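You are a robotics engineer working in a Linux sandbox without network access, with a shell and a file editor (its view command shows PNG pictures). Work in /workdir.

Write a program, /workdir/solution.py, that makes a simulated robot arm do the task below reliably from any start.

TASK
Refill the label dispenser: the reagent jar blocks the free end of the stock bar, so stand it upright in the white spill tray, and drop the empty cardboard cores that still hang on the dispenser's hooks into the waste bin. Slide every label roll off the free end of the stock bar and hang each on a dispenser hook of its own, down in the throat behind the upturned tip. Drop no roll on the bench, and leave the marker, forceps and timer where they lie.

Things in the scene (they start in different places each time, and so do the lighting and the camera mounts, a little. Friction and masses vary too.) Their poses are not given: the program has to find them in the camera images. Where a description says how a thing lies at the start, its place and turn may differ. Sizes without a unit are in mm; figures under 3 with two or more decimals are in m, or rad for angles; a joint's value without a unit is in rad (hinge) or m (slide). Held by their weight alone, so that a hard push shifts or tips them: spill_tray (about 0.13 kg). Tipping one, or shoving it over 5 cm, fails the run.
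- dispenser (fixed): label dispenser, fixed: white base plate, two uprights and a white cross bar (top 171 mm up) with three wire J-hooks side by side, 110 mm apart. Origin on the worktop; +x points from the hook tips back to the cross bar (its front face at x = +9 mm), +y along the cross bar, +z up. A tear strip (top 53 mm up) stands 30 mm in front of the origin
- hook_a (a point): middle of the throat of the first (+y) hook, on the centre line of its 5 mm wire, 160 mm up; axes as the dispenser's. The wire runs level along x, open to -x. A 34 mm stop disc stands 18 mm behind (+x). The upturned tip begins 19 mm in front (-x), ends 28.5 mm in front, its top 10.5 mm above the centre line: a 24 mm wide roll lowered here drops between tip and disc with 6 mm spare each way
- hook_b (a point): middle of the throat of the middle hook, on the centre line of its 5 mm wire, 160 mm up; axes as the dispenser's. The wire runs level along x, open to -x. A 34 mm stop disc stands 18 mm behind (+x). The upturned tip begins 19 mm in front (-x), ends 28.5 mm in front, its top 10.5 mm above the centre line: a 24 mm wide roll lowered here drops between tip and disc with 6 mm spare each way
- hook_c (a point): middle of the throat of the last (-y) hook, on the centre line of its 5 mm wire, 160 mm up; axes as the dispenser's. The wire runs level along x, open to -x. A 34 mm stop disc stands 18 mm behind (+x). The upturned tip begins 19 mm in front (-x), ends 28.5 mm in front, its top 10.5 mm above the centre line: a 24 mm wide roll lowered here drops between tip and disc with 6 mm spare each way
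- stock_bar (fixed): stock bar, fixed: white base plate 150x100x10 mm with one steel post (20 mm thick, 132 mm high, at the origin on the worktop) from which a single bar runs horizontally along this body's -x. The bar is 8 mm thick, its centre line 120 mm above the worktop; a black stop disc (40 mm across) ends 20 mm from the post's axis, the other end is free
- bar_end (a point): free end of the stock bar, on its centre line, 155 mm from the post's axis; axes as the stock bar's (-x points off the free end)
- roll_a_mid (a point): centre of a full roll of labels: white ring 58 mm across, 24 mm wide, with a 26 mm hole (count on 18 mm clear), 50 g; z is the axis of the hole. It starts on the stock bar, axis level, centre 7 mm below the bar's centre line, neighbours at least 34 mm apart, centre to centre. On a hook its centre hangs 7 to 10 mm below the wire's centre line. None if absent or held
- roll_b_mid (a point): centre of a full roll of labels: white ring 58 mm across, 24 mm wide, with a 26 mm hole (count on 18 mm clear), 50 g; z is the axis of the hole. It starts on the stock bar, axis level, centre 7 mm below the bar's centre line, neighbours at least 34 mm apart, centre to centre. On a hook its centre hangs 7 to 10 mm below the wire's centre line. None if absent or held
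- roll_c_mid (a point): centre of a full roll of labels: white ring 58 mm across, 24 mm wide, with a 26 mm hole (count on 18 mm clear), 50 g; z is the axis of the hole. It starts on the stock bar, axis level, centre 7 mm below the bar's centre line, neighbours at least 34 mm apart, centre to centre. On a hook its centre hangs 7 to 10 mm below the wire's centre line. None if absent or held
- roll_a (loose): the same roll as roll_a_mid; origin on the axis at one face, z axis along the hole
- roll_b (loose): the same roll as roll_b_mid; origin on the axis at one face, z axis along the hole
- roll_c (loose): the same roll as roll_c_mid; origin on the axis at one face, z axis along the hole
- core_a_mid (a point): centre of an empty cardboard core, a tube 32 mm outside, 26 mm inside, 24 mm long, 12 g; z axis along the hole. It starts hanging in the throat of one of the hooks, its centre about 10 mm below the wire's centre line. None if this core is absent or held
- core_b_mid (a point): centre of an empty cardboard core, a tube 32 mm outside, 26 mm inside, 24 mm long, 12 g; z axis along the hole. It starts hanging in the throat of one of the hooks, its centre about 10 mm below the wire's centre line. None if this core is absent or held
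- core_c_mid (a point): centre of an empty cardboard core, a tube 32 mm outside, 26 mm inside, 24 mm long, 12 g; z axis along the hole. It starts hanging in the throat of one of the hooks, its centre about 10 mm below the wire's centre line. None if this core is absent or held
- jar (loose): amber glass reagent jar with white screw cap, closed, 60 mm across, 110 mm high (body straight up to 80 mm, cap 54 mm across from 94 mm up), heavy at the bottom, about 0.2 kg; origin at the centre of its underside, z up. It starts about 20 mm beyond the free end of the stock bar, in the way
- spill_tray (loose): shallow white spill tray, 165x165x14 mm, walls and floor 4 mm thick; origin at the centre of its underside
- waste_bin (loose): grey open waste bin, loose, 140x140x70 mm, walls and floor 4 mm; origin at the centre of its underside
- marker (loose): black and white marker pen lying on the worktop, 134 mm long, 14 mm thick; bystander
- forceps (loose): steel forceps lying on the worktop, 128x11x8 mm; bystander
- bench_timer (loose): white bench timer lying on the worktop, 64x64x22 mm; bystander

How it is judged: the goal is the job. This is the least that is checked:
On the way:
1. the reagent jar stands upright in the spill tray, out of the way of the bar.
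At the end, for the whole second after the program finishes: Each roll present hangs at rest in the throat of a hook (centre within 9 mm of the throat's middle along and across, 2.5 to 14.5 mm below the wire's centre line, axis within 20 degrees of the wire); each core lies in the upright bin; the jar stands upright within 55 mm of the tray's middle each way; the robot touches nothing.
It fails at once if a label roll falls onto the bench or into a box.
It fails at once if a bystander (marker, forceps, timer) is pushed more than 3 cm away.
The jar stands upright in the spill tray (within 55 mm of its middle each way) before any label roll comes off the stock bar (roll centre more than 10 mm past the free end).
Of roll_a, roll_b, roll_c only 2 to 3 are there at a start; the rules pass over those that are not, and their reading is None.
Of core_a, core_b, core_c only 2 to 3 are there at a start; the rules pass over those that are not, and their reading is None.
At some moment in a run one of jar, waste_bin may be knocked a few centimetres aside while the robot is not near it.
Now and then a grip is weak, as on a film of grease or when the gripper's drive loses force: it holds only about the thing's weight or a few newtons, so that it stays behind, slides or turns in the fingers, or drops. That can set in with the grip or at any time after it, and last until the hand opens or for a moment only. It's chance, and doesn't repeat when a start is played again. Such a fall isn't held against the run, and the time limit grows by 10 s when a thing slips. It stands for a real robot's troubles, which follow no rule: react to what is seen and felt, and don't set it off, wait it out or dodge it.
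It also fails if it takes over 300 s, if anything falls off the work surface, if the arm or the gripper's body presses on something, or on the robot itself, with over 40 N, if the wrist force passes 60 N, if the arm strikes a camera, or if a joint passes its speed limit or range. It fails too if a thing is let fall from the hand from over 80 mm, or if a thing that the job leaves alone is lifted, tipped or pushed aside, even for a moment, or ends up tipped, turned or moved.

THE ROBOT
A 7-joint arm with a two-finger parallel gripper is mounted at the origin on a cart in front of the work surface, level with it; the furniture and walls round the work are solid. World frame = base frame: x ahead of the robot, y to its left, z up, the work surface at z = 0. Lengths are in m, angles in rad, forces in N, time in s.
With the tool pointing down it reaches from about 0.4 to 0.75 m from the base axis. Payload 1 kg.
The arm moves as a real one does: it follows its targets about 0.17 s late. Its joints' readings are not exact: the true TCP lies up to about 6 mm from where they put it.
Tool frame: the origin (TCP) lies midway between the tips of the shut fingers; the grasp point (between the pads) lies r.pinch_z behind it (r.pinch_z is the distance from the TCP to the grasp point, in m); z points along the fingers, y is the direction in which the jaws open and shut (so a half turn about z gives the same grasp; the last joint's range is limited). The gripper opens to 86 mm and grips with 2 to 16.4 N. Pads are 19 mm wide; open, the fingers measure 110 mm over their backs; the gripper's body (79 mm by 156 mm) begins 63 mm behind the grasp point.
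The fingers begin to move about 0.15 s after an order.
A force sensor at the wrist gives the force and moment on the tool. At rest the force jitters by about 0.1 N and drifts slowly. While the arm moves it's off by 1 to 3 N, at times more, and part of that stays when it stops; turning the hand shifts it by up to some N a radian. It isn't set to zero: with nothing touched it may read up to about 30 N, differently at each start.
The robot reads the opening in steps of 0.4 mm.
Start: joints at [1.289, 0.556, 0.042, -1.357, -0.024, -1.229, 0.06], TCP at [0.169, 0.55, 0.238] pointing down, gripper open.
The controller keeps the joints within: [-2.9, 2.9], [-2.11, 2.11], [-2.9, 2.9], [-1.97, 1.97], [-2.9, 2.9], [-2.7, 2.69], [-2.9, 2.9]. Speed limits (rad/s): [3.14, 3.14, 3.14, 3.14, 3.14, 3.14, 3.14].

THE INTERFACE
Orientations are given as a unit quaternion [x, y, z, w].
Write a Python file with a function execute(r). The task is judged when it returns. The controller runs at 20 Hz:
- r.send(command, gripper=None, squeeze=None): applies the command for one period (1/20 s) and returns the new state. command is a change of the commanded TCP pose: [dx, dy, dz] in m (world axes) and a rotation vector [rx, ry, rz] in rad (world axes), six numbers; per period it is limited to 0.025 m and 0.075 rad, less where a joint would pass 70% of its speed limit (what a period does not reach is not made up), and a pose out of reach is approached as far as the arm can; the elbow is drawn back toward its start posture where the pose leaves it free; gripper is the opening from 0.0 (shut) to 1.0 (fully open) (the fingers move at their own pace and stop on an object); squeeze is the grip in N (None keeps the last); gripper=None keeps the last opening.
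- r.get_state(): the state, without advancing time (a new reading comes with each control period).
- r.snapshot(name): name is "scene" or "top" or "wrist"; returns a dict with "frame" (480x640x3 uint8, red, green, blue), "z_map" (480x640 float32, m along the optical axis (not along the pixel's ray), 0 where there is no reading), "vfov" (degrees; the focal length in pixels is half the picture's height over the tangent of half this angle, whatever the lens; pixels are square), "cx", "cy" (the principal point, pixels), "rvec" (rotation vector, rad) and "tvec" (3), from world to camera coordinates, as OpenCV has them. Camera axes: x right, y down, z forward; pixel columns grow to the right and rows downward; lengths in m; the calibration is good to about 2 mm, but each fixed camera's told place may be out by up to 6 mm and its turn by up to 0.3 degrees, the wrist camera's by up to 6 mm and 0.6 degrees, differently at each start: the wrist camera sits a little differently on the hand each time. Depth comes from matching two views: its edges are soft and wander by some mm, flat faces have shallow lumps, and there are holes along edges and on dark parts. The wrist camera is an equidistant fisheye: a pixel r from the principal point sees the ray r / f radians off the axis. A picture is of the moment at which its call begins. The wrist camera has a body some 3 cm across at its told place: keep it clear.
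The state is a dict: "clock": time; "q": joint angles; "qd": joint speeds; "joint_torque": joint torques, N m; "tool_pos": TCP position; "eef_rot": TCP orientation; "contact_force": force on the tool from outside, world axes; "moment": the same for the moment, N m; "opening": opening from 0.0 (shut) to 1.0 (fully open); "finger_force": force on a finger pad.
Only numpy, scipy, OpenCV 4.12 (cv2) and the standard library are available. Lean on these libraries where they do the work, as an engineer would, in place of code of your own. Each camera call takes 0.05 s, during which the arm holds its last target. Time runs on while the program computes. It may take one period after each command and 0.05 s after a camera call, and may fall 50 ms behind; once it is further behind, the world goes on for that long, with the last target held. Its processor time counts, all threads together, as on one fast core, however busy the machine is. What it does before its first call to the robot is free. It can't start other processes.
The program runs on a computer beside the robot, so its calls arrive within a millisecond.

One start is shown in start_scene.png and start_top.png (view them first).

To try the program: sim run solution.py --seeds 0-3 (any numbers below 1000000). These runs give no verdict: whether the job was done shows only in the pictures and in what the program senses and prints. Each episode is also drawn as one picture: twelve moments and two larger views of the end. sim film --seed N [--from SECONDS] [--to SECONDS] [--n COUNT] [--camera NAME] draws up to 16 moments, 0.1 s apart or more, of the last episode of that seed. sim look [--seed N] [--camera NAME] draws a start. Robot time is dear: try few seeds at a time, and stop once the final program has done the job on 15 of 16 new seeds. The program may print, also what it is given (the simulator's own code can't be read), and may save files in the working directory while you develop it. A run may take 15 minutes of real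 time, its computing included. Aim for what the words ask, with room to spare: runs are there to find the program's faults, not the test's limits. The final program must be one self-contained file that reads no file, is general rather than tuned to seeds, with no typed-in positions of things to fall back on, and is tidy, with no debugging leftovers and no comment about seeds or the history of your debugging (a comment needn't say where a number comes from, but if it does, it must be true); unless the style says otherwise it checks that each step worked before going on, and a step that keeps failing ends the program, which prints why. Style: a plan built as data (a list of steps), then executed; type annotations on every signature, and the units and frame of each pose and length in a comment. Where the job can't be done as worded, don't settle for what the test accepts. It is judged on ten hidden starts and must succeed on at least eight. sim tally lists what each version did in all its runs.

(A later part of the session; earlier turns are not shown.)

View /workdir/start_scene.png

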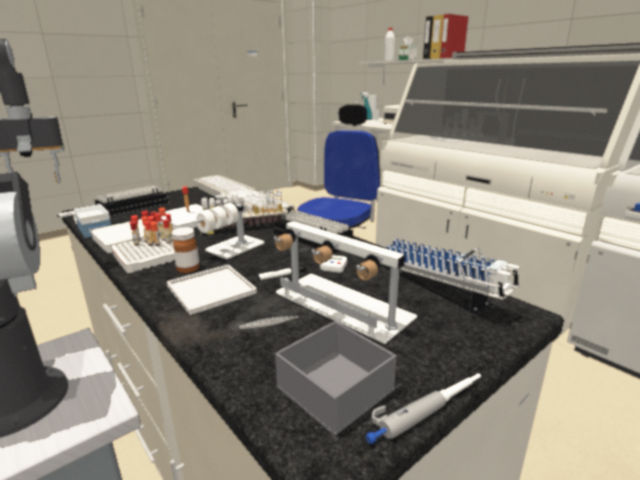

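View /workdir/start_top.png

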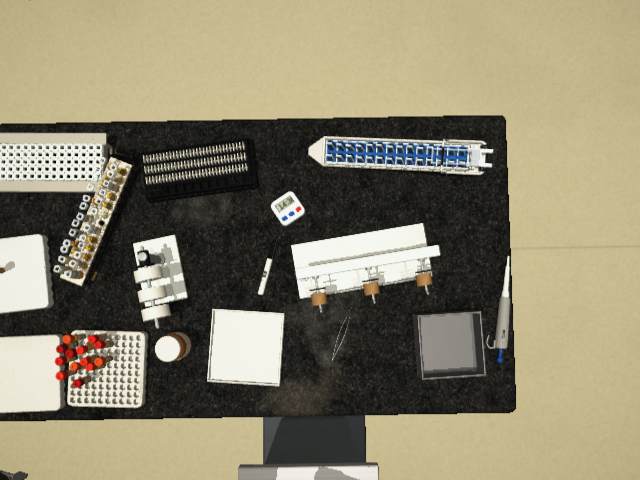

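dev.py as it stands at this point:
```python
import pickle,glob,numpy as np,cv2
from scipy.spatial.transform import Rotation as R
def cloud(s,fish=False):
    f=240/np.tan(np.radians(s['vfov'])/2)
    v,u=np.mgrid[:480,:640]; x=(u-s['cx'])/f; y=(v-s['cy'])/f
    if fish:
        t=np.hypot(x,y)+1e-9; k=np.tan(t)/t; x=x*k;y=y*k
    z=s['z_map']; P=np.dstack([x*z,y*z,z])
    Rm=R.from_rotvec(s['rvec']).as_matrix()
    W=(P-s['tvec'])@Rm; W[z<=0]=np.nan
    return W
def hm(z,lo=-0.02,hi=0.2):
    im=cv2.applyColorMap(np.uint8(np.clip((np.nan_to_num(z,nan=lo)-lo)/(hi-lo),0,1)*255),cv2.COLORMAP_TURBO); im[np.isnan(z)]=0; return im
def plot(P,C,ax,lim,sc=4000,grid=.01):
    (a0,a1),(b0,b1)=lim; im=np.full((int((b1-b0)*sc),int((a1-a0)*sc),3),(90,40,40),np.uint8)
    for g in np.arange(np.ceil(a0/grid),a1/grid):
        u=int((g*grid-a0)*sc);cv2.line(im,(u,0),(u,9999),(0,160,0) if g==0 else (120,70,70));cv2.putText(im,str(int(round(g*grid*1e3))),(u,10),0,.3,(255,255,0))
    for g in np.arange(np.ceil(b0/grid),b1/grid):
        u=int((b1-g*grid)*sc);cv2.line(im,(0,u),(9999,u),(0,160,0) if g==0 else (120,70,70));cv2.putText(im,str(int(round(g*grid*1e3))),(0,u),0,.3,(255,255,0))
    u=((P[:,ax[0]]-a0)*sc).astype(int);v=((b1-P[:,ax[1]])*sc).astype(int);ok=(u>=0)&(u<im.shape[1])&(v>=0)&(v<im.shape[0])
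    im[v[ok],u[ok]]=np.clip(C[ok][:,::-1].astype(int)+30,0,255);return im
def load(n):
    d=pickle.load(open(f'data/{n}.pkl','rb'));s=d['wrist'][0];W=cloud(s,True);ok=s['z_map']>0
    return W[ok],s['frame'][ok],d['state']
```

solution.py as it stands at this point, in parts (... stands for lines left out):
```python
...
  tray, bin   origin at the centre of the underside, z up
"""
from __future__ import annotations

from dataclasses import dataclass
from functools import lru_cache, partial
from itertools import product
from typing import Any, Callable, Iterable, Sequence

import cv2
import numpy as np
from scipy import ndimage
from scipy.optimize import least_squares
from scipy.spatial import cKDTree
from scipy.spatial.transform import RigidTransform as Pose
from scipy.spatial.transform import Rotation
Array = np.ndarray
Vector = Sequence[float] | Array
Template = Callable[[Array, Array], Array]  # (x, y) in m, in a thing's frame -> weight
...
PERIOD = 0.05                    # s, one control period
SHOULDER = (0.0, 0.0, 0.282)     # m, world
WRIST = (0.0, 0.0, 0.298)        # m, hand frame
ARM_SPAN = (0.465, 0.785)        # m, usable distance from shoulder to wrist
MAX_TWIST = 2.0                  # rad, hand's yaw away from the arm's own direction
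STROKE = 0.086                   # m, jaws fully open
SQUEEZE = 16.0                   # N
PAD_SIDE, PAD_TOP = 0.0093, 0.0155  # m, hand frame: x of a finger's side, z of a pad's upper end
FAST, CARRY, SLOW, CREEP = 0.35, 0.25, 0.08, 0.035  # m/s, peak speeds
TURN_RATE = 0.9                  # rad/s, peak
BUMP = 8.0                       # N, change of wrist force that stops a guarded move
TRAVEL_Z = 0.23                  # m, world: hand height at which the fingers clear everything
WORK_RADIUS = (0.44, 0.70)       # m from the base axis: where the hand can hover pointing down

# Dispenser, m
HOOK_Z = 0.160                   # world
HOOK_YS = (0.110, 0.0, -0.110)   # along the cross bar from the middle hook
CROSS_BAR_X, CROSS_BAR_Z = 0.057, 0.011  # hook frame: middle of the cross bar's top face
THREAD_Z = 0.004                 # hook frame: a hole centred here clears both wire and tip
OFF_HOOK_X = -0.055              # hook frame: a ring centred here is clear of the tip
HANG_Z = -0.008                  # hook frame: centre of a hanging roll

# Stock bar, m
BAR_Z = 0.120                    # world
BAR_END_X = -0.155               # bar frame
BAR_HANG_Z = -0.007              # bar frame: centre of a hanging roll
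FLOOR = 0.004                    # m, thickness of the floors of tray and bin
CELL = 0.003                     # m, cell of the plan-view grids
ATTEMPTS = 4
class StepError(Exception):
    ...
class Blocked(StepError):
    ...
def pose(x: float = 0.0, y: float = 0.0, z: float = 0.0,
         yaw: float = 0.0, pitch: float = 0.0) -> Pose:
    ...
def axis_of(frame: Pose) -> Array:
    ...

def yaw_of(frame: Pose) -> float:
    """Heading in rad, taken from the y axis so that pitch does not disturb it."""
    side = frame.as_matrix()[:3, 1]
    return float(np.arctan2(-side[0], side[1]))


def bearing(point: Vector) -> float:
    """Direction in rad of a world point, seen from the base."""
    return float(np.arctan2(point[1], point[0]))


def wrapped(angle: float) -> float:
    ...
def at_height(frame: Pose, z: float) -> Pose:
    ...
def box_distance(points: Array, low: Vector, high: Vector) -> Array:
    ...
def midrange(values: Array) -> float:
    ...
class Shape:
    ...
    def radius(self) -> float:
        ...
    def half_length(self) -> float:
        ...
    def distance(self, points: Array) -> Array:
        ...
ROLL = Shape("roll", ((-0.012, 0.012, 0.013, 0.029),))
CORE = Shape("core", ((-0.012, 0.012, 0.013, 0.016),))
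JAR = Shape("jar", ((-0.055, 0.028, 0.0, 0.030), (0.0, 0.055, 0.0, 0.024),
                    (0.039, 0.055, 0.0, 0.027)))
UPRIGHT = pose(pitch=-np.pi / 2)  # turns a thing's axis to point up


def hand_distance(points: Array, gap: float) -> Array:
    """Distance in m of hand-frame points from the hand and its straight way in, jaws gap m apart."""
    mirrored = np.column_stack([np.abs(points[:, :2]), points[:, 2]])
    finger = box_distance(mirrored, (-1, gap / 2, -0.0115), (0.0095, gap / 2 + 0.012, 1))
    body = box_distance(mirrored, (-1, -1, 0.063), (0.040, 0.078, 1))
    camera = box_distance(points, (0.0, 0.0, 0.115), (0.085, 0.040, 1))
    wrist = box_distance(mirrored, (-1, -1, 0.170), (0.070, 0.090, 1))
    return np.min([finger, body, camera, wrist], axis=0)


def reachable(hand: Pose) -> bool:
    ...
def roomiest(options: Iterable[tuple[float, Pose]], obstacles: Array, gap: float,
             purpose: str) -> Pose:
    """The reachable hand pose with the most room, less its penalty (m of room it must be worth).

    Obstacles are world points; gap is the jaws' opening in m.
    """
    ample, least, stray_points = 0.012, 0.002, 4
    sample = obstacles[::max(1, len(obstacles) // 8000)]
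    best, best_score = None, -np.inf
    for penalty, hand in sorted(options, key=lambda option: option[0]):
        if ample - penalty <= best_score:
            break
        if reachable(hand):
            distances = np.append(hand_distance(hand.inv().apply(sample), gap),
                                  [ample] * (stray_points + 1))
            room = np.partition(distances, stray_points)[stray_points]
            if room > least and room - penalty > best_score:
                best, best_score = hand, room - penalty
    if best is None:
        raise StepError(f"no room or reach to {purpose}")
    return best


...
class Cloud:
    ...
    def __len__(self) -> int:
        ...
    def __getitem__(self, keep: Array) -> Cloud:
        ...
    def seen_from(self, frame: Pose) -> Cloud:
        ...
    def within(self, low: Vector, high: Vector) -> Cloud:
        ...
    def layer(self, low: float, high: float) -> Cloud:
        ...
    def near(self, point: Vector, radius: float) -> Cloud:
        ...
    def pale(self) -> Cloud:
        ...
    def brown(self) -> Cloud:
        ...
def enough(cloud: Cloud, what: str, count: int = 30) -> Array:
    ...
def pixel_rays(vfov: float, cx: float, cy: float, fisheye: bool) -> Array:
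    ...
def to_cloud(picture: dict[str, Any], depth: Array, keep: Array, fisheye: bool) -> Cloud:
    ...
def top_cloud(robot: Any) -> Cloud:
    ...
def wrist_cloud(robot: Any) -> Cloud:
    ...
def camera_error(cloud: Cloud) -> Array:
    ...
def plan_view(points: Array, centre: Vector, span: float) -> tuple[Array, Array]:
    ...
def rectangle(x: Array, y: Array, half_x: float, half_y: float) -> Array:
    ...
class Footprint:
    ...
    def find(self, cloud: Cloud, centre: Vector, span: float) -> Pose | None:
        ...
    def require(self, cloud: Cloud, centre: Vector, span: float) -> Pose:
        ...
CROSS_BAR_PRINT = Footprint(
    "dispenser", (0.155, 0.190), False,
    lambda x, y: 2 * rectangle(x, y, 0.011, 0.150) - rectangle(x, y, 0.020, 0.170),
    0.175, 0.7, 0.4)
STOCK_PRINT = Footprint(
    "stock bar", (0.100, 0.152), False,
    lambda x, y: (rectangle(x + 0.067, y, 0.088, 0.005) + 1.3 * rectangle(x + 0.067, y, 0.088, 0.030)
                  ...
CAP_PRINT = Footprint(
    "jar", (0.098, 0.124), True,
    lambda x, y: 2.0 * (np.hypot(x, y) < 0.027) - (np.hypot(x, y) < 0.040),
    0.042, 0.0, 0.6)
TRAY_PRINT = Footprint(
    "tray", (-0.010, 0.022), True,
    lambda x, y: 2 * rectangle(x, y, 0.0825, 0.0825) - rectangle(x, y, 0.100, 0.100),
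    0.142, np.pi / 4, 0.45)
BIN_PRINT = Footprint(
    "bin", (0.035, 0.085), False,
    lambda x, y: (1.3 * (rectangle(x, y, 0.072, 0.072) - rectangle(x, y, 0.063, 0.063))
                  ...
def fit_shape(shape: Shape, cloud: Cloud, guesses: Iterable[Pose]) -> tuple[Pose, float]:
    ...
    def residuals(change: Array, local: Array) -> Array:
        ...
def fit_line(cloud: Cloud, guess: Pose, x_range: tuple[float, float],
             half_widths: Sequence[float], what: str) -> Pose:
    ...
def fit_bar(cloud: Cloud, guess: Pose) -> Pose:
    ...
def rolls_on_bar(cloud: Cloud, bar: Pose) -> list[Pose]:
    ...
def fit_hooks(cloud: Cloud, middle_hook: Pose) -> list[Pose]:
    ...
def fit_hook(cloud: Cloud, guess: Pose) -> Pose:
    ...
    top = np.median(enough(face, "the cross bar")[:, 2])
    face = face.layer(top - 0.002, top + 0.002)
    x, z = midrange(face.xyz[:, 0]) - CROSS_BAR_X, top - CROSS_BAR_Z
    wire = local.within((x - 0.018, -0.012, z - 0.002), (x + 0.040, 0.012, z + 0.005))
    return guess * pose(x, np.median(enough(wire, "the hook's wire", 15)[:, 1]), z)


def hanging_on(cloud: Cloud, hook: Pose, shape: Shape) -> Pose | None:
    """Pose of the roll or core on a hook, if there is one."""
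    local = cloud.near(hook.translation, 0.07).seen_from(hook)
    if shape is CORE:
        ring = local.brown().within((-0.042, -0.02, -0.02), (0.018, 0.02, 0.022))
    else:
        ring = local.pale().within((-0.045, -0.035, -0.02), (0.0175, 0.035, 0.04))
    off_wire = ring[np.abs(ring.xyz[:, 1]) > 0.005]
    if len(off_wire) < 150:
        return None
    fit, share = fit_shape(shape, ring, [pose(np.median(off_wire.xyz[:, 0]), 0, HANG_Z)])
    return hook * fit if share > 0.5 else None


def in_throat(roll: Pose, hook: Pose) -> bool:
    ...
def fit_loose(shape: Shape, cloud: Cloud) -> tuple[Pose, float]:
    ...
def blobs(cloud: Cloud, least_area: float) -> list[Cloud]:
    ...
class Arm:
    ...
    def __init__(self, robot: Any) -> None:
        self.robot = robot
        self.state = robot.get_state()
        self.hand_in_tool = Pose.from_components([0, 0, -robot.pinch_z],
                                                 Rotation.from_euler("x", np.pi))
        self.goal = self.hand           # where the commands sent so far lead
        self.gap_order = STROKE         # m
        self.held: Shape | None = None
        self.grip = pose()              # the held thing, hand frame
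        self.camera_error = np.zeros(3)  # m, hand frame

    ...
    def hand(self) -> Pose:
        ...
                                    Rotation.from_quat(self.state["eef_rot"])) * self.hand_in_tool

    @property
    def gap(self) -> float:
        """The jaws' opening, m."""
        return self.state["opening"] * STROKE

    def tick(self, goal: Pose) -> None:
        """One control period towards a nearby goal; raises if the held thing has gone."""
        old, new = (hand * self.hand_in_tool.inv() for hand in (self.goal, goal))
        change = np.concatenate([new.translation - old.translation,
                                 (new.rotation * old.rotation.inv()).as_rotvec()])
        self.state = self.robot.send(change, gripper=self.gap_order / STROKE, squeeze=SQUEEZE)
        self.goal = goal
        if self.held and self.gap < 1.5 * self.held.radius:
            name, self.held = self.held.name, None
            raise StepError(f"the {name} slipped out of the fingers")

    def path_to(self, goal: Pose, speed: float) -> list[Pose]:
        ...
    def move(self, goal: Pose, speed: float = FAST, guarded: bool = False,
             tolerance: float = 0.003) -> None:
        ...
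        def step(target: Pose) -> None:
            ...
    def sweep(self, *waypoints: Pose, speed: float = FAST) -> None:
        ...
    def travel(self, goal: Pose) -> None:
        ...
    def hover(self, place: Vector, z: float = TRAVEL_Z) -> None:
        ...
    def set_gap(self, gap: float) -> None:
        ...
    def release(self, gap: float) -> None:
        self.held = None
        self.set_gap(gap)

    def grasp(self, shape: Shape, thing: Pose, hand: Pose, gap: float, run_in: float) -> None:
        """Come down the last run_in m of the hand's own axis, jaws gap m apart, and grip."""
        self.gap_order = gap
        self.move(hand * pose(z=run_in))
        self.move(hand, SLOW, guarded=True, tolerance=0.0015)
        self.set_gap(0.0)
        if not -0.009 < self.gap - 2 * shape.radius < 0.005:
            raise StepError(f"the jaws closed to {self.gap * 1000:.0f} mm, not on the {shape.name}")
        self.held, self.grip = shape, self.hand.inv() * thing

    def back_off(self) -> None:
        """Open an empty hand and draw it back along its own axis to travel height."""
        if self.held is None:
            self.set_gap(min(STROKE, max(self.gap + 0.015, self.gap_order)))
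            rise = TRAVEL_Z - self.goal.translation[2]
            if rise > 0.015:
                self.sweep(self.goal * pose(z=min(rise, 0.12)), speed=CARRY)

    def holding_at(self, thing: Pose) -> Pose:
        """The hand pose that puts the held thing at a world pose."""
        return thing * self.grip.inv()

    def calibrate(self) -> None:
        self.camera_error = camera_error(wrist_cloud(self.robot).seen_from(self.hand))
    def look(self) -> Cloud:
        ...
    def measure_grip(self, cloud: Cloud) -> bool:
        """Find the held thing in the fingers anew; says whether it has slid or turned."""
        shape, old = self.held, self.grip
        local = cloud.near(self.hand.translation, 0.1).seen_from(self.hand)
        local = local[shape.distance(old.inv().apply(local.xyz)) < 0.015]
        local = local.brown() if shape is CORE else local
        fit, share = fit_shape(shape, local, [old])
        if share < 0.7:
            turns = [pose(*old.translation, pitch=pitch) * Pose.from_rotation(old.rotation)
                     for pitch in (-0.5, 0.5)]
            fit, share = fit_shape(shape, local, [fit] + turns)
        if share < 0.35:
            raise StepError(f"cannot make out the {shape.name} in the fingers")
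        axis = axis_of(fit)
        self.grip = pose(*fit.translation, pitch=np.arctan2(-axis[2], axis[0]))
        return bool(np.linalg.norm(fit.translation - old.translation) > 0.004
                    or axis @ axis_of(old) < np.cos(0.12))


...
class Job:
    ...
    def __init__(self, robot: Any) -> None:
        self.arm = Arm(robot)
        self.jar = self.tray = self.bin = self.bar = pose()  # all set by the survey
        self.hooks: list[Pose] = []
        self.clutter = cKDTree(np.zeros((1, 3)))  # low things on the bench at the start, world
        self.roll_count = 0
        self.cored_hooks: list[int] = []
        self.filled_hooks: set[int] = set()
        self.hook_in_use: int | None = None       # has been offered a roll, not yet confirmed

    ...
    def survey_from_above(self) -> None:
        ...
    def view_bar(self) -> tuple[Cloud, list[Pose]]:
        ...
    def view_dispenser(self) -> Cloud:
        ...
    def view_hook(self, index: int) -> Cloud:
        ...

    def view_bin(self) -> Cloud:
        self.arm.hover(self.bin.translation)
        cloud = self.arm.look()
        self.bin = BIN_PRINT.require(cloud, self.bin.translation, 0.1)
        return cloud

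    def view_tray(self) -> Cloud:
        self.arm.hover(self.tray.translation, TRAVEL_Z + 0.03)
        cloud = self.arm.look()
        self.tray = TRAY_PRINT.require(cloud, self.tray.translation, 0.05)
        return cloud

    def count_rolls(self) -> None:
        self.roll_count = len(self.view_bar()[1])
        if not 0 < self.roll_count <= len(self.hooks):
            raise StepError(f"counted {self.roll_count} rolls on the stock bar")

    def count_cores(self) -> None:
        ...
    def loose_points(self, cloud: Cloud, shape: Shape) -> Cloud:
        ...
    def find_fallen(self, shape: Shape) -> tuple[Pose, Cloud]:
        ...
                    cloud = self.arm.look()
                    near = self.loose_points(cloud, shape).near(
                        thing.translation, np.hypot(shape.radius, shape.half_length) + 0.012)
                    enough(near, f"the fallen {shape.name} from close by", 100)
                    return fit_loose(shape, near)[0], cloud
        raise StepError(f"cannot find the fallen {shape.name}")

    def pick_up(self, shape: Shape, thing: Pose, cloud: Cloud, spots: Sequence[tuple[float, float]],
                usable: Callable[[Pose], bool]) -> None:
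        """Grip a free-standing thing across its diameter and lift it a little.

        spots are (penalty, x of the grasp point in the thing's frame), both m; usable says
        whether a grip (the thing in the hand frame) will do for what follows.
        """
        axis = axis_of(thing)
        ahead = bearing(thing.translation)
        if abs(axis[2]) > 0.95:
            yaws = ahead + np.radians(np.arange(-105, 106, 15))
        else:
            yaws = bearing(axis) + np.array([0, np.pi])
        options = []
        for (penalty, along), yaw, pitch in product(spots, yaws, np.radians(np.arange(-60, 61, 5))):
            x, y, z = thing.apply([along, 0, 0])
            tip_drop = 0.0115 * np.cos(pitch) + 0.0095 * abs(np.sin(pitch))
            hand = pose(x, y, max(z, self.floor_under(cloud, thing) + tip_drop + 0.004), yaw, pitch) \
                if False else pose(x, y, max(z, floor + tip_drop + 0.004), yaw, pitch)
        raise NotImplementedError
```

```bash
cd /workdir; python3 - <<'E'
s=open('solution.py').read()
s=s[:s.index("    def pick_up(")]
s+='''    def pick_up(self, shape: Shape, thing: Pose, cloud: Cloud, spots: Sequence[tuple[float, float]],
                usable: Callable[[Pose], bool]) -> None:
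        """Grip a free-standing thing across its diameter.

        spots are (penalty, x of the grasp point in the thing's frame), both m; usable says
        whether a grip (the thing in the hand frame) will do for what follows.
        """
        axis, ahead = axis_of(thing), bearing(thing.translation)
        floor = (thing.translation[2] - shape.half_length * abs(axis[2])
                 - shape.radius * np.hypot(axis[0], axis[1]))
        on_end = abs(axis[2]) > 0.99
        yaws = ahead + np.radians(np.arange(-105, 106, 15)) if on_end else bearing(axis) + np.r_[0, np.pi]
        options = []
        for (penalty, along), yaw, pitch in product(spots, yaws, np.radians(np.arange(-60, 51, 5))):
            x, y, z = thing.apply([along, 0, 0])
            lowest = floor + FINGER_TIP * np.cos(pitch) + PAD_SIDE * abs(np.sin(pitch)) + 0.004
            options.append((penalty + 0.003 * abs(wrapped(yaw - ahead)) + 0.008 * abs(pitch),
                            pose(x, y, max(z, lowest), yaw, pitch)))
        around = cloud.near(thing.translation, 0.3).layer(floor + 0.006, 1.0)
        obstacles = around.xyz[shape.distance(around.seen_from(thing).xyz) > 0.006]
        gap = min(STROKE, 2 * shape.radius + 0.022)
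        hand = roomiest(options, obstacles, gap, f"grip the {shape.name}",
                        lambda hand: usable(as_grip(shape, hand.inv() * thing)))
        self.arm.gap_order = gap
        self.arm.move(at_height(hand * pose(z=0.07), self.arm.goal.translation[2]), guarded=True,
                      tolerance=0.01)
        self.arm.grasp(shape, thing, hand, gap, 0.07)

    def lift_fallen(self) -> None:
        """Raise a thing picked off the bench, out from under the hooks if it lay there."""
        arm = self.arm
        arm.move(arm.goal * pose(z=0.03), SLOW, guarded=True)
        arm.move(at_height(arm.goal, 0.105), CARRY, guarded=True)
        x, y, _ = self.hooks[1].inv().apply(arm.goal.translation)
        if OFF_HOOK_X - 0.01 < x < CROSS_BAR_X and abs(y) < 0.18:
            forward = self.hooks[1].rotation.apply([OFF_HOOK_X - 0.01 - x, 0, 0])
            arm.move(pose(*forward) * arm.goal, SLOW, guarded=True)
        x, y, _ = arm.goal.translation
        arm.move(pose(x, y, TRAVEL_Z, yaw_of(arm.goal)), CARRY, tolerance=0.01)

    # ---- jar

    def view_jar(self) -> tuple[Pose | None, Cloud]:
        """The jar's pose, if it stands upright about where it was last known."""
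        self.arm.hover(self.jar.translation)
        cloud = self.arm.look()
        cap = CAP_PRINT.find(cloud, self.jar.translation, 0.15)
        if cap is None:
            return None, cloud
        guess = cap * pose(z=JAR.half_length) * UPRIGHT
        jar, share = fit_shape(JAR, cloud.near(cap.translation[:2], 0.036).layer(0.03, 0.121), [guess])
        if share < 0.6:
            return None, cloud
        self.jar = jar
        return jar, cloud

    def tray_options(self, grip: Pose) -> Iterator[tuple[float, Pose]]:
        """Hand poses that stand the jar near the tray's middle, with their penalties."""
        ahead = bearing(self.tray.translation)
        for x, y, turn in product((0, -0.014, 0.014), (0, -0.014, 0.014), TURNS):
            place = self.tray.apply([x, y, FLOOR + JAR.half_length])
            yield (0.2 * np.hypot(x, y) + 0.003 * abs(turn),
                   pose(*place, ahead + turn) * UPRIGHT * grip.inv())

    def fetch_jar(self) -> None:
        arm = self.arm
        jar, cloud = self.view_jar()
        if jar is None:
            jar, cloud = self.find_fallen(JAR)
        upright = axis_of(jar)[2] > 0.9
        self.pick_up(JAR, jar, cloud, ((0.0, 0.013), (0.005, 0.047)) if upright else ((0.0, 0.0),),
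                     lambda grip: -0.9 < wrapped(pitch_of(grip) + np.pi / 2) < 0.9
                     and any(reachable(hand) for _, hand in self.tray_options(grip)))
        if not upright:
            self.lift_fallen()
            return
        x, y, _ = self.bar.inv().apply(jar.translation)
        overlap = x + JAR.radius + 0.012 - BAR_END_X
        if overlap > 0 and abs(y) < JAR.radius + 0.015:
            arm.move(pose(*self.bar.rotation.apply([-overlap, 0, 0.002])) * arm.goal, SLOW, True)

    def move_jar(self) -> None:
        arm = self.arm
        if arm.held is None:
            self.fetch_jar()
        start, end = arm.thing.translation, self.tray.translation
        way = np.linspace(start[:2], end[:2], 30)
        over_bin = np.linalg.norm(way - self.bin.translation[:2], axis=1).min() < 0.145
        height = max(JAR.half_length + (0.095 if over_bin else 0.04), start[2])
        arm.move(pose(z=height - start[2]) * arm.goal, CARRY)
        if arm.measure_grip(arm.look()) and height - arm.thing.translation[2] > 0.02:
            arm.move(pose(z=arm.thing.translation[2] * -1 + JAR.half_length) * arm.goal, CREEP, True)
            arm.release(STROKE)
            raise StepError("the jar stayed behind")
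        obstacles = self.tray_view.layer(0.02, 1.0)
        hand = roomiest(self.tray_options(arm.grip), obstacles.xyz, STROKE, "stand the jar in the tray")
        standing = hand * arm.grip
        arm.move(arm.holding_at(at_height(standing, height)), CARRY)
        cloud = arm.look()
        arm.measure_grip(cloud)
        floor = cloud.seen_from(self.tray).within((-0.07, -0.07, -0.01), (0.07, 0.07, 0.014)).pale()
        floor_z = np.median(enough(floor, "the tray's floor")[:, 2])
        self.jar = at_height(standing, floor_z + JAR.half_length)
        arm.set_down(self.jar)
        arm.release(STROKE)
        arm.back_off()

    def jar_in_tray(self) -> bool:
        self.view_tray()
        jar, _ = self.view_jar()
        return (jar is not None and axis_of(jar)[2] > 0.995
                and np.abs(self.tray.inv().apply(jar.translation)[:2]).max() < 0.052)

    # ---- cores

    def unhook_core(self, core: Pose, hook: Pose) -> None:
        arm = self.arm
        core = pose(*core.translation, yaw_of(hook))
        arm.grasp(CORE, core, core, 0.06, 0.045)
        x = hook.inv().apply(core.translation)[0]
        arm.move(arm.holding_at(hook * pose(x, 0, THREAD_Z)), SLOW, guarded=True, tolerance=0.0015)
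        try:
            if arm.measure_grip(arm.look()):
                raise StepError("the core slid in the fingers")
            arm.move(arm.holding_at(hook * pose(OFF_HOOK_X, 0, THREAD_Z)), SLOW, guarded=True)
        except StepError:
            arm.release(0.06)
            raise
        arm.sweep(at_height(arm.goal, TRAVEL_Z - 0.015), speed=CARRY)

    def bin_core(self, index: int) -> None:
        arm = self.arm
        if arm.held is None:
            core = hanging_on(self.view_hook(index), self.hooks[index], CORE)
            if core is not None:
                self.unhook_core(core, self.hooks[index])
            else:
                self.pick_up(CORE, *self.find_fallen(CORE), ((0.0, 0.0),), lambda grip: True)
                self.lift_fallen()
        cloud = self.view_bin()
        self.cardboard = self.cardboard_in_bin(cloud)
        gap, ahead = 2 * CORE.radius + 0.016, bearing(self.bin.translation)
        options = [(0.15 * np.hypot(x, y) + 0.003 * abs(turn) + 0.01 * abs(pitch),
                    pose(*self.bin.apply([x, y, 0.056]), ahead + turn, pitch))
                   for x, y, turn, pitch in product((0, -0.022, 0.022), (0, -0.022, 0.022), TURNS,
                                                    (0, 0.1, 0.2, -0.15))]
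        around = cloud.layer(0.045, 0.19)
        around = around[np.linalg.norm(around.xyz - arm.hand.translation, axis=1) > 0.035]
        hand = roomiest(options, around.xyz, gap, "lower the core into the bin")
        arm.sweep(hand * pose(z=0.15), speed=CARRY)
        arm.move(hand, CARRY, guarded=True, tolerance=0.005)
        arm.release(gap)
        arm.sweep(hand * pose(z=0.15))

    def cardboard_in_bin(self, cloud: Cloud) -> float:
        """Plan-view area of the cores in the bin, m^2."""
        cores = cloud.brown().seen_from(self.bin).within((-0.07, -0.07, 0.008), (0.07, 0.07, 0.066))
        return float(ndimage.binary_fill_holes(plan_view(cores.xyz, (0, 0), 0.08)[0]).sum() * CELL ** 2)

    def core_binned(self) -> bool:
        """Whether there is one more core in the bin than when last seen."""
        area = self.cardboard_in_bin(self.view_bin())
        grown = area > self.cardboard + 0.0003
        if grown:
            self.cardboard = area
        return grown

    # ---- rolls

    def hooks_for(self, grip: Pose) -> list[int]:
        """Free hooks that a roll held this way can be hung on, farthest from the base first."""
        if not -0.62 < pitch_of(grip) < 0.8:
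            return []
        free = [index for index, hook in enumerate(self.hooks) if index not in self.filled_hooks
                and all(reachable(hook * pose(x) * grip.inv()) for x in (OFF_HOOK_X, 0))]
        return sorted(free, key=lambda index: -np.linalg.norm(self.hooks[index].translation))

    def grasp_hanging_roll(self, roll: Pose, support: Pose) -> None:
        """Grip a roll on the bar or a hook just below its widest point, leaving pad to spare."""
        roll = pose(*roll.translation, yaw_of(support))
        self.arm.grasp(ROLL, roll, roll * pose(z=-0.002), 0.08, 0.05)

    def fetch_roll(self, to_leave: int) -> None:
        """Grip the next roll: a badly hung one, the bar's outermost, or one that has fallen."""
        if self.hook_in_use is not None:
            index = self.hook_in_use
            roll = hanging_on(self.view_hook(index), self.hooks[index], ROLL)
            if roll is not None:
                self.grasp_hanging_roll(roll, self.hooks[index])
                return
            self.hook_in_use = None
        cloud, rolls = self.view_bar()
        if len(rolls) > to_leave:
            first = cloud.near(rolls[0].translation, 0.05).seen_from(rolls[0]).pale().within(
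                (-0.016, -0.035, -0.01), (0.016, 0.035, 0.04))
            self.grasp_hanging_roll(rolls[0] * fit_shape(ROLL, first, [pose()])[0], self.bar)
        else:
            self.pick_up(ROLL, *self.find_fallen(ROLL), ((0.0, 0.0),),
                         lambda grip: bool(self.hooks_for(grip)))
            self.lift_fallen()

    def slide_off_bar(self) -> None:
        """Centre the held roll on the bar and draw it off the end; let go on the bar if it slips."""
        arm = self.arm
        start = self.bar.inv().apply(arm.thing.translation)[0]
        for x in (start, min(start, BAR_END_X + 0.015)):
            arm.move(arm.holding_at(self.bar * pose(x)), SLOW, guarded=True, tolerance=0.0015)
            slipped = arm.measure_grip(arm.look())
            x_now = self.bar.inv().apply(arm.thing.translation)[0]
            if slipped and x_now > BAR_END_X + 0.01:
                arm.set_down(self.bar * pose(x_now, 0, BAR_HANG_Z))
                arm.release(0.08)
                raise StepError("the roll slid in the fingers")
        arm.move(arm.holding_at(self.bar * pose(BAR_END_X - 0.028)), SLOW, guarded=True)

    def carry_to_hook(self) -> None:
        """Choose a hook and bring the held roll in front of it, keeping clear of all the tips."""
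        arm = self.arm
        arm.measure_grip(arm.look())
        choices = self.hooks_for(arm.grip)
        if not choices:
            raise StepError("no free hook can be reached with the roll held this way")
        self.hook_in_use = choices[0]
        height = max(arm.thing.translation[2], 0.182)
        ready = self.hooks[self.hook_in_use] * pose(OFF_HOOK_X, 0, THREAD_Z)
        way = [pose(z=height - arm.thing.translation[2]) * arm.goal]
        if self.hooks[0].inv().apply(arm.thing.translation)[1] > 0.08:
            way.append(arm.holding_at(at_height(self.hooks[0] * pose(OFF_HOOK_X, 0.08), height)))
        arm.sweep(*way, arm.holding_at(at_height(ready, height)), speed=CARRY)
        arm.move(arm.holding_at(ready), SLOW, tolerance=0.002)

    def thread_roll(self) -> None:
        """Line the roll's hole up with the bare hook, both seen in one picture, and pass it on."""
        arm, index = self.arm, self.hook_in_use
        for _ in range(4):
            cloud = arm.look()
            arm.measure_grip(cloud)
            hook = self.hooks[index] = fit_bare_hook(cloud, self.hooks[index])
            ready = hook * pose(OFF_HOOK_X, 0, THREAD_Z)
            if np.abs(ready.inv().apply(arm.thing.translation)[1:]).max() < 0.0012:
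                break
            arm.move(arm.holding_at(ready), SLOW, tolerance=0.0008)
        try:
            arm.move(arm.holding_at(hook * pose(0, 0, THREAD_Z)), CREEP, guarded=True,
                     tolerance=0.0015)
        except Blocked:
            self.withdraw_roll()
            raise

    def withdraw_roll(self) -> None:
        hook, arm = self.hooks[self.hook_in_use], self.arm
        x = hook.inv().apply(arm.thing.translation)[0]
        arm.move(pose(*hook.rotation.apply([OFF_HOOK_X - x, 0, 0])) * arm.goal, CREEP, guarded=True)

    def seat_roll(self) -> None:
        """Lower the roll into the throat and let go, but only if it is seen to be round the wire."""
        hook, arm = self.hooks[self.hook_in_use], self.arm
        arm.measure_grip(arm.look())
        x, y, z = hook.inv().apply(arm.thing.translation)
        if x < -0.03 or np.hypot(y, z) > 0.014:
            self.withdraw_roll()
            raise StepError("the roll did not go onto the hook")
        if abs(x) > 0.002:
            for along in (x, 0.0):
                arm.move(arm.holding_at(hook * pose(along, 0, THREAD_Z)), CREEP, guarded=True,
                         tolerance=0.0015)
        arm.set_down(hook * pose(z=HANG_Z))
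        arm.release(0.08)
        arm.back_off()

    def hang_roll(self, number: int) -> None:
        arm = self.arm
        if arm.held is None:
            self.fetch_roll(self.roll_count - number)
        x, y, z = self.bar.inv().apply(arm.thing.translation)
        if x > BAR_END_X - 0.02 and np.hypot(y, z) < 0.02:
            self.slide_off_bar()
        on_hook = self.hook_in_use is not None and np.linalg.norm(
            self.hooks[self.hook_in_use].inv().apply(arm.thing.translation)) < 0.045
        if not on_hook:
            self.carry_to_hook()
            self.thread_roll()
        self.seat_roll()

    def roll_hung(self) -> bool:
        index = self.hook_in_use
        if index is None:
            return False
        roll = hanging_on(self.view_hook(index), self.hooks[index], ROLL)
        if roll is None or not in_throat(roll, self.hooks[index]):
            return False
        self.filled_hooks.add(index)
        self.hook_in_use = None
        return True


# ------------------------------------------------------------------ plan

@dataclass(frozen=True)
class Step:
    name: str
    action: Callable[[], object]
    check: Callable[[], bool] | None = None  # None: the action raises if it does not work
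    check_first: bool = False                # act only if the check fails


def survey_plan(job: Job) -> list[Step]:
    return [Step("survey the bench", job.survey_from_above),
            Step("count the rolls", job.count_rolls),
            Step("count the cores", job.count_cores),
            Step("measure the tray", job.view_tray)]


def work_plan(job: Job) -> list[Step]:
    keep_jar = Step("see that the jar is still in the tray", job.move_jar, job.jar_in_tray, True)
    return [Step("stand the jar in the tray", job.move_jar, job.jar_in_tray),
            *(Step(f"bin the core from hook {'abc'[index]}", partial(job.bin_core, index),
                   job.core_binned) for index in job.cored_hooks),
            keep_jar,
            *(Step(f"hang roll {number} of {job.roll_count}", partial(job.hang_roll, number),
                   job.roll_hung) for number in range(1, job.roll_count + 1)),
            keep_jar]


def run_step(step: Step, arm: Arm) -> bool:
    for attempt in range(ATTEMPTS):
        try:
            if attempt:
                arm.recover()
            may_be_done = (attempt or step.check_first) and step.check and arm.held is None
            if not (may_be_done and step.check()):
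                step.action()
                if step.check and not step.check():
                    raise StepError("the check afterwards failed")
            print(f"{arm.state['clock']:6.1f} s  done: {step.name}")
            return True
        except StepError as error:
            print(f"{arm.state['clock']:6.1f} s  trouble in '{step.name}': {error}")
    return False


def execute(r: Any) -> None:
    job = Job(r)
    for make_plan in (survey_plan, work_plan):
        for step in make_plan(job):
            if not run_step(step, job.arm):
                print(f"Stopped: '{step.name}' failed {ATTEMPTS} times, for the reasons above.")
                return
    print("Finished: the dispenser is refilled.")
'''
def rep(a,b):
    global s
    assert s.count(a)==1,a
    s=s.replace(a,b)
rep("Iterable, Sequence","Iterable, Iterator, Sequence")
rep("FAST, CARRY,","FINGER_TIP = 0.0115              # m below the grasp point\nTURNS = np.radians([0, -25, 25, -50, 50, -75, 75])  # rad, yaws tried when setting a thing down\nFAST, CARRY,")
rep("gap / 2, -0.0115), (0.0095,","gap / 2, -FINGER_TIP), (PAD_SIDE,")
rep("OFF_HOOK_X = -0.055 ","TIP_X = -0.0285                  # hook frame: end of the upturned tip\nOFF_HOOK_X = -0.060 ")
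rep("def bearing(",'''def pitch_of(frame: Pose) -> float:
    """Pitch in rad of a frame that has no yaw."""
    axis = axis_of(frame)
    return float(np.arctan2(-axis[2], axis[0]))


def bearing(''')
rep("def hand_distance(",'''def as_grip(shape: Shape, thing: Pose) -> Pose:
    """A thing's pose in the hand frame, squared up as the pads do and without spin about its axis."""
    pitch = pitch_of(thing)
    if shape is not JAR:
        pitch = wrapped(2 * pitch) / 2  # a ring is the same either way round
    return pose(*thing.translation, pitch=pitch)


def hand_distance(''')
rep("             purpose: str) -> Pose:","             purpose: str, usable: Callable[[Pose], bool] = lambda hand: True) -> Pose:")
rep("        if reachable(hand):\n","        if reachable(hand) and usable(hand):\n")
rep("def hanging_on(",'''def fit_bare_hook(cloud: Cloud, guess: Pose) -> Pose:
    """An empty hook's frame, from its wire and tip alone."""
    cloud = cloud.near(guess.translation, 0.05)
    for margin in (0.010, 0.0035):
        wire = enough(cloud.seen_from(guess).within((-0.016, -margin, -margin),
                                                    (0.012, margin, margin + 0.002)), "the hook's wire")
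        _, y, z = np.median(wire, axis=0)
        guess = guess * pose(0, y, z - 0.0018)  # the visible side lies above the centre line
    tip = cloud.seen_from(guess).within((TIP_X - 0.008, -0.003, 0.005), (TIP_X + 0.014, 0.003, 0.013))
    if len(tip) < 15:
        return guess
    return guess * pose(np.percentile(tip.xyz[:, 0], 5) - TIP_X - 0.001)


def hanging_on(''')
rep('''        self.grip = pose()              # the held thing, hand frame
''','''        self.grip = pose()              # the held thing, hand frame
        self.grip_gap: float | None = None  # m, opening to be expected while holding
''')
rep('''    def tick(self''','''    @property
    def thing(self) -> Pose:
        """The held thing's world pose."""
        return self.hand * self.grip

    def tick(self''')
rep("raises if the held thing has gone","raises if the jaws give way on what they hold")
rep('''        if self.held and self.gap < 1.5 * self.held.radius:
            name, self.held = self.held.name, None
            raise StepError(f"the {name} slipped out of the fingers")
''','''        if self.grip_gap is not None and self.gap < self.grip_gap - 0.003:
            self.grip_gap = None
            raise StepError(f"the {self.held.name} slipped in the fingers")
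''')
rep('''        self.held = None
        self.set_gap(gap)
''','''        self.held = self.grip_gap = None
        self.set_gap(gap)
''')
rep("self.held, self.grip = shape, self.hand.inv() * thing","self.held, self.grip_gap = shape, self.gap\n        self.grip = as_grip(shape, self.hand.inv() * thing)")
a=s.index("    def back_off(");b=s.index("    def holding_at(")
s=s[:a]+'''    def set_down(self, thing: Pose) -> None:
        """Lower the held thing until it rests at a world pose, or is felt to rest just above it."""
        rest = self.holding_at(thing)
        if self.goal.translation[2] > rest.translation[2] + 0.02:
            self.move(pose(z=0.01) * rest, 2 * SLOW, guarded=True)
        try:
            self.move(rest, CREEP, guarded=True, tolerance=0.002)
        except Blocked:
            if self.hand.translation[2] > rest.translation[2] + 0.006:
                raise

    def back_off(self) -> None:
        """Draw the empty hand back along its own axis, towards travel height."""
        rise = TRAVEL_Z - self.goal.translation[2]
        if rise > 0.015:
            self.sweep(self.goal * pose(z=min(rise, 0.1)), speed=CARRY)

    def recover(self) -> None:
        """After trouble: come to rest, find out if the hand still holds its thing, else get clear."""
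        self.grip_gap = None
        self.set_gap(self.gap_order)
        if self.held is not None and self.gap > 1.7 * self.held.radius:
            self.grip_gap = self.gap
        else:
            self.release(min(STROKE, max(self.gap + 0.02, self.gap_order)))
            self.back_off()

'''+s[b:]
rep('''        axis = axis_of(fit)
        self.grip = pose(*fit.translation, pitch=np.arctan2(-axis[2], axis[0]))
''','''        self.grip = as_grip(shape, fit)
''')
rep("or axis @ axis_of(old)","or axis_of(self.grip) @ axis_of(old)")
rep('''    def view_tray(self) -> Cloud:
        self.arm.hover(self.tray.translation, TRAVEL_Z + 0.03)
        cloud = self.arm.look()
        self.tray = TRAY_PRINT.require(cloud, self.tray.translation, 0.05)
        return cloud
''','''    def view_tray(self) -> None:
        self.arm.hover(self.tray.translation, TRAVEL_Z + 0.03)
        self.tray_view = self.arm.look()
        self.tray = TRAY_PRINT.require(self.tray_view, self.tray.translation, 0.05)
''')
rep('''        self.roll_count = 0
''','''        self.tray_view = Cloud(np.zeros((0, 3)), np.zeros((0, 3)))  # the tray's surroundings
        self.cardboard = 0.0                      # m^2, plan-view area of the cores in the bin
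        self.roll_count = 0
''')
rep('''        self.arm.hover(self.jar.translation)
''','''        self.arm.gap_order = STROKE
        self.arm.hover(self.jar.translation)
''')
rep("arm.move(pose(z=arm.thing.translation[2] * -1 + JAR.half_length) * arm.goal, CREEP, True)","arm.set_down(at_height(arm.thing, self.jar.translation[2]))")
rep("        obstacles = self.tray_view.layer(0.02, 1.0)\n","        obstacles = self.tray_view.layer(0.02, 1.0)\n        obstacles = obstacles[JAR.distance(obstacles.seen_from(self.jar).xyz) > 0.01]\n")
open('solution.py','w').write(s)
E
cat > t1.py <<'E'
from dev import *; import solution as S, time
class Rb:
    pinch_z=.0115
    def __init__(s,d): s.d=d;s.i=0
    def get_state(s): return s.d['state']
    def snapshot(s,n):
        s.i+=1
        if n=='wrist': return s.d[n][0] if isinstance(s.d[n],list) else s.d[n]
        return s.d['top' if s.i%2 else 'top2']
def f(p): return np.round(np.r_[p.translation*1e3,np.degrees(S.yaw_of(p))],1).tolist()
jobs=[]
for n in sorted(glob.glob('data/p_*')):
    j=S.Job(Rb(pickle.load(open(n,'rb'))));t=time.time();j.survey_from_above();print(round(time.time()-t,2),j.arm.camera_error.round(4),f(j.jar),f(j.tray),f(j.bin),f(j.bar),f(j.hooks[1]));jobs.append(j)
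for j,w in ((jobs[3],'w17'),(jobs[0],'w0')):
    def L(n):
        d=pickle.load(open(f'data/{w}_{n}.pkl','rb'));j.arm.robot=Rb(d);j.arm.state=d['state'];t=time.time();c=j.arm.look();return c
    t=time.time();c=L('stock_hi');print('look',time.time()-t)
    for n in ('stock_hi','stock_lo'):
        c=L(n);b=S.fit_bar(c,j.bar);print(f(b),[f(b.inv()*r) for r in S.rolls_on_bar(c,b)])
    c=L('disp_hi');H=S.fit_hooks(c,j.hooks[1]);print([f(h) for h in H])
    for i,n in enumerate(('hook0.11','hook0','hook-0.11')):
        c=L(n);h=S.fit_hook(c,H[i]);t=time.time();k=S.hanging_on(c,h,S.CORE);print(f(h),k is not None and f(h.inv()*k),time.time()-t,S.hanging_on(c,h,S.ROLL))
        if k is None: print('bare',f(S.fit_bare_hook(c,h)))
    print('bin',f(S.BIN_PRINT.require(L('bin'),j.bin.translation,.1)),'tray',f(S.TRAY_PRINT.require(L('tray'),j.tray.translation,.05)))
    L('jar');j.arm.hover=lambda *a:0;print('jar',f(j.view_jar()[0]),S.axis_of(j.jar))
E
python3 t1.py
```

```text
1.67 [-0.0003 -0.0002  0.0029] [439.5, 238.5, 55.0, 0.0] [414.5, 78.5, 0.0, 5.3] [372.5, -308.5, 0.0, -2.6] [644.5, 248.5, 120.0, -0.0] [561.5, -257.5, 160.0, -0.0]
1.16 [-0.0029  0.0042  0.0012] [436.5, 226.5, 55.0, 0.0] [423.5, 60.5, 0.0, -0.0] [453.5, -221.5, 0.0, -5.3] [641.5, 245.5, 120.0, -0.0] [574.5, -280.1, 160.0, 10.7]
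1.23 [ 0.0008  0.0001 -0.0041] [445.5, 289.5, 55.0, 0.0] [399.5, 135.5, 0.0, -2.6] [390.5, -281.5, 0.0, 2.6] [647.5, 293.5, 120.0, -0.0] [551.0, -121.3, 160.0, -13.4]
1.33 [-0.0051 -0.0007 -0.0004] [436.5, 289.5, 55.0, 0.0] [375.5, -224.5, 0.0, 2.6] [462.5, 12.5, 0.0, -5.3] [638.5, 344.5, 120.0, 16.0] [545.0, -193.3, 160.0, -13.4]
1.16 [ 0.0033 -0.0015 -0.0023] [409.5, 262.5, 55.0, 0.0] [408.5, -311.5, 0.0, 5.3] [450.5, 9.5, 0.0, -5.3] [617.5, 278.5, 120.0, 5.3] [577.1, -294.5, 160.0, -8.0]
0.85 [-0.001  -0.0017  0.0044] [451.5, 214.5, 55.0, 0.0] [360.5, -242.5, 0.0, 5.3] [429.5, 9.5, 0.0, -2.6] [653.5, 185.5, 120.0, -10.7] [582.7, -294.2, 160.0, -5.3]
look 0.12710356712341309
[632.2, 328.3, 121.1, 6.6] [[-116.5, 0.0, -7.0, -0.0], [-79.8, 0.0, -7.0, -0.0]]
[631.8, 330.7, 121.0, 9.5] [[-117.1, 0.0, -7.0, -0.0], [-79.7, 0.0, -7.0, -0.0]]
[[567.4, -93.2, 159.8, -14.3], [540.5, -199.0, 160.3, -14.3], [513.6, -304.7, 160.8, -14.3]]
[566.8, -91.3, 160.4, -14.3] False 0.021660804748535156 None
bare [568.6, -91.7, 160.4, -14.3]
[540.1, -198.7, 160.4, -14.3] [1.9, -0.0, -7.8, 2.2] 0.09246969223022461 None
[513.6, -305.7, 160.4, -14.3] [-0.6, 0.1, -7.8, -0.3] 0.042082786560058594 None
bin [459.0, 6.0, 0.0, -5.3] tray [371.0, -232.0, 0.0, -0.0]
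jar [433.1, 286.4, 54.7, -0.0] [-0.01305976 -0.00241987  0.99991179]
look 0.1922609806060791
[644.0, 249.4, 120.8, -1.1] [[-75.5, 0.0, -7.0, -0.0], [-35.5, 0.0, -7.0, -0.0]]
[643.8, 249.0, 120.8, -1.1] [[-75.2, 0.0, -7.0, -0.0], [-35.4, 0.0, -7.0, -0.0]]
[[559.5, -144.4, 160.5, -0.6], [558.5, -253.1, 160.4, -0.6], [557.4, -362.2, 160.2, -0.6]]
[559.2, -143.0, 160.3, -0.6] [1.4, 1.3, -8.2, 0.4] 0.14075827598571777 None
[558.2, -253.2, 160.3, -0.6] [3.7, 0.2, -7.6, 6.2] 0.06118464469909668 None
[557.3, -363.4, 160.3, -0.6] [-1.3, 0.5, -7.7, -0.7] 0.12476873397827148 None
bin [372.0, -306.0, 0.0, -2.6] tray [419.0, 86.0, 0.0, 7.9]
jar [441.6, 244.0, 55.0, -0.0] [-0.00479793 -0.00776501  0.99995834]
```

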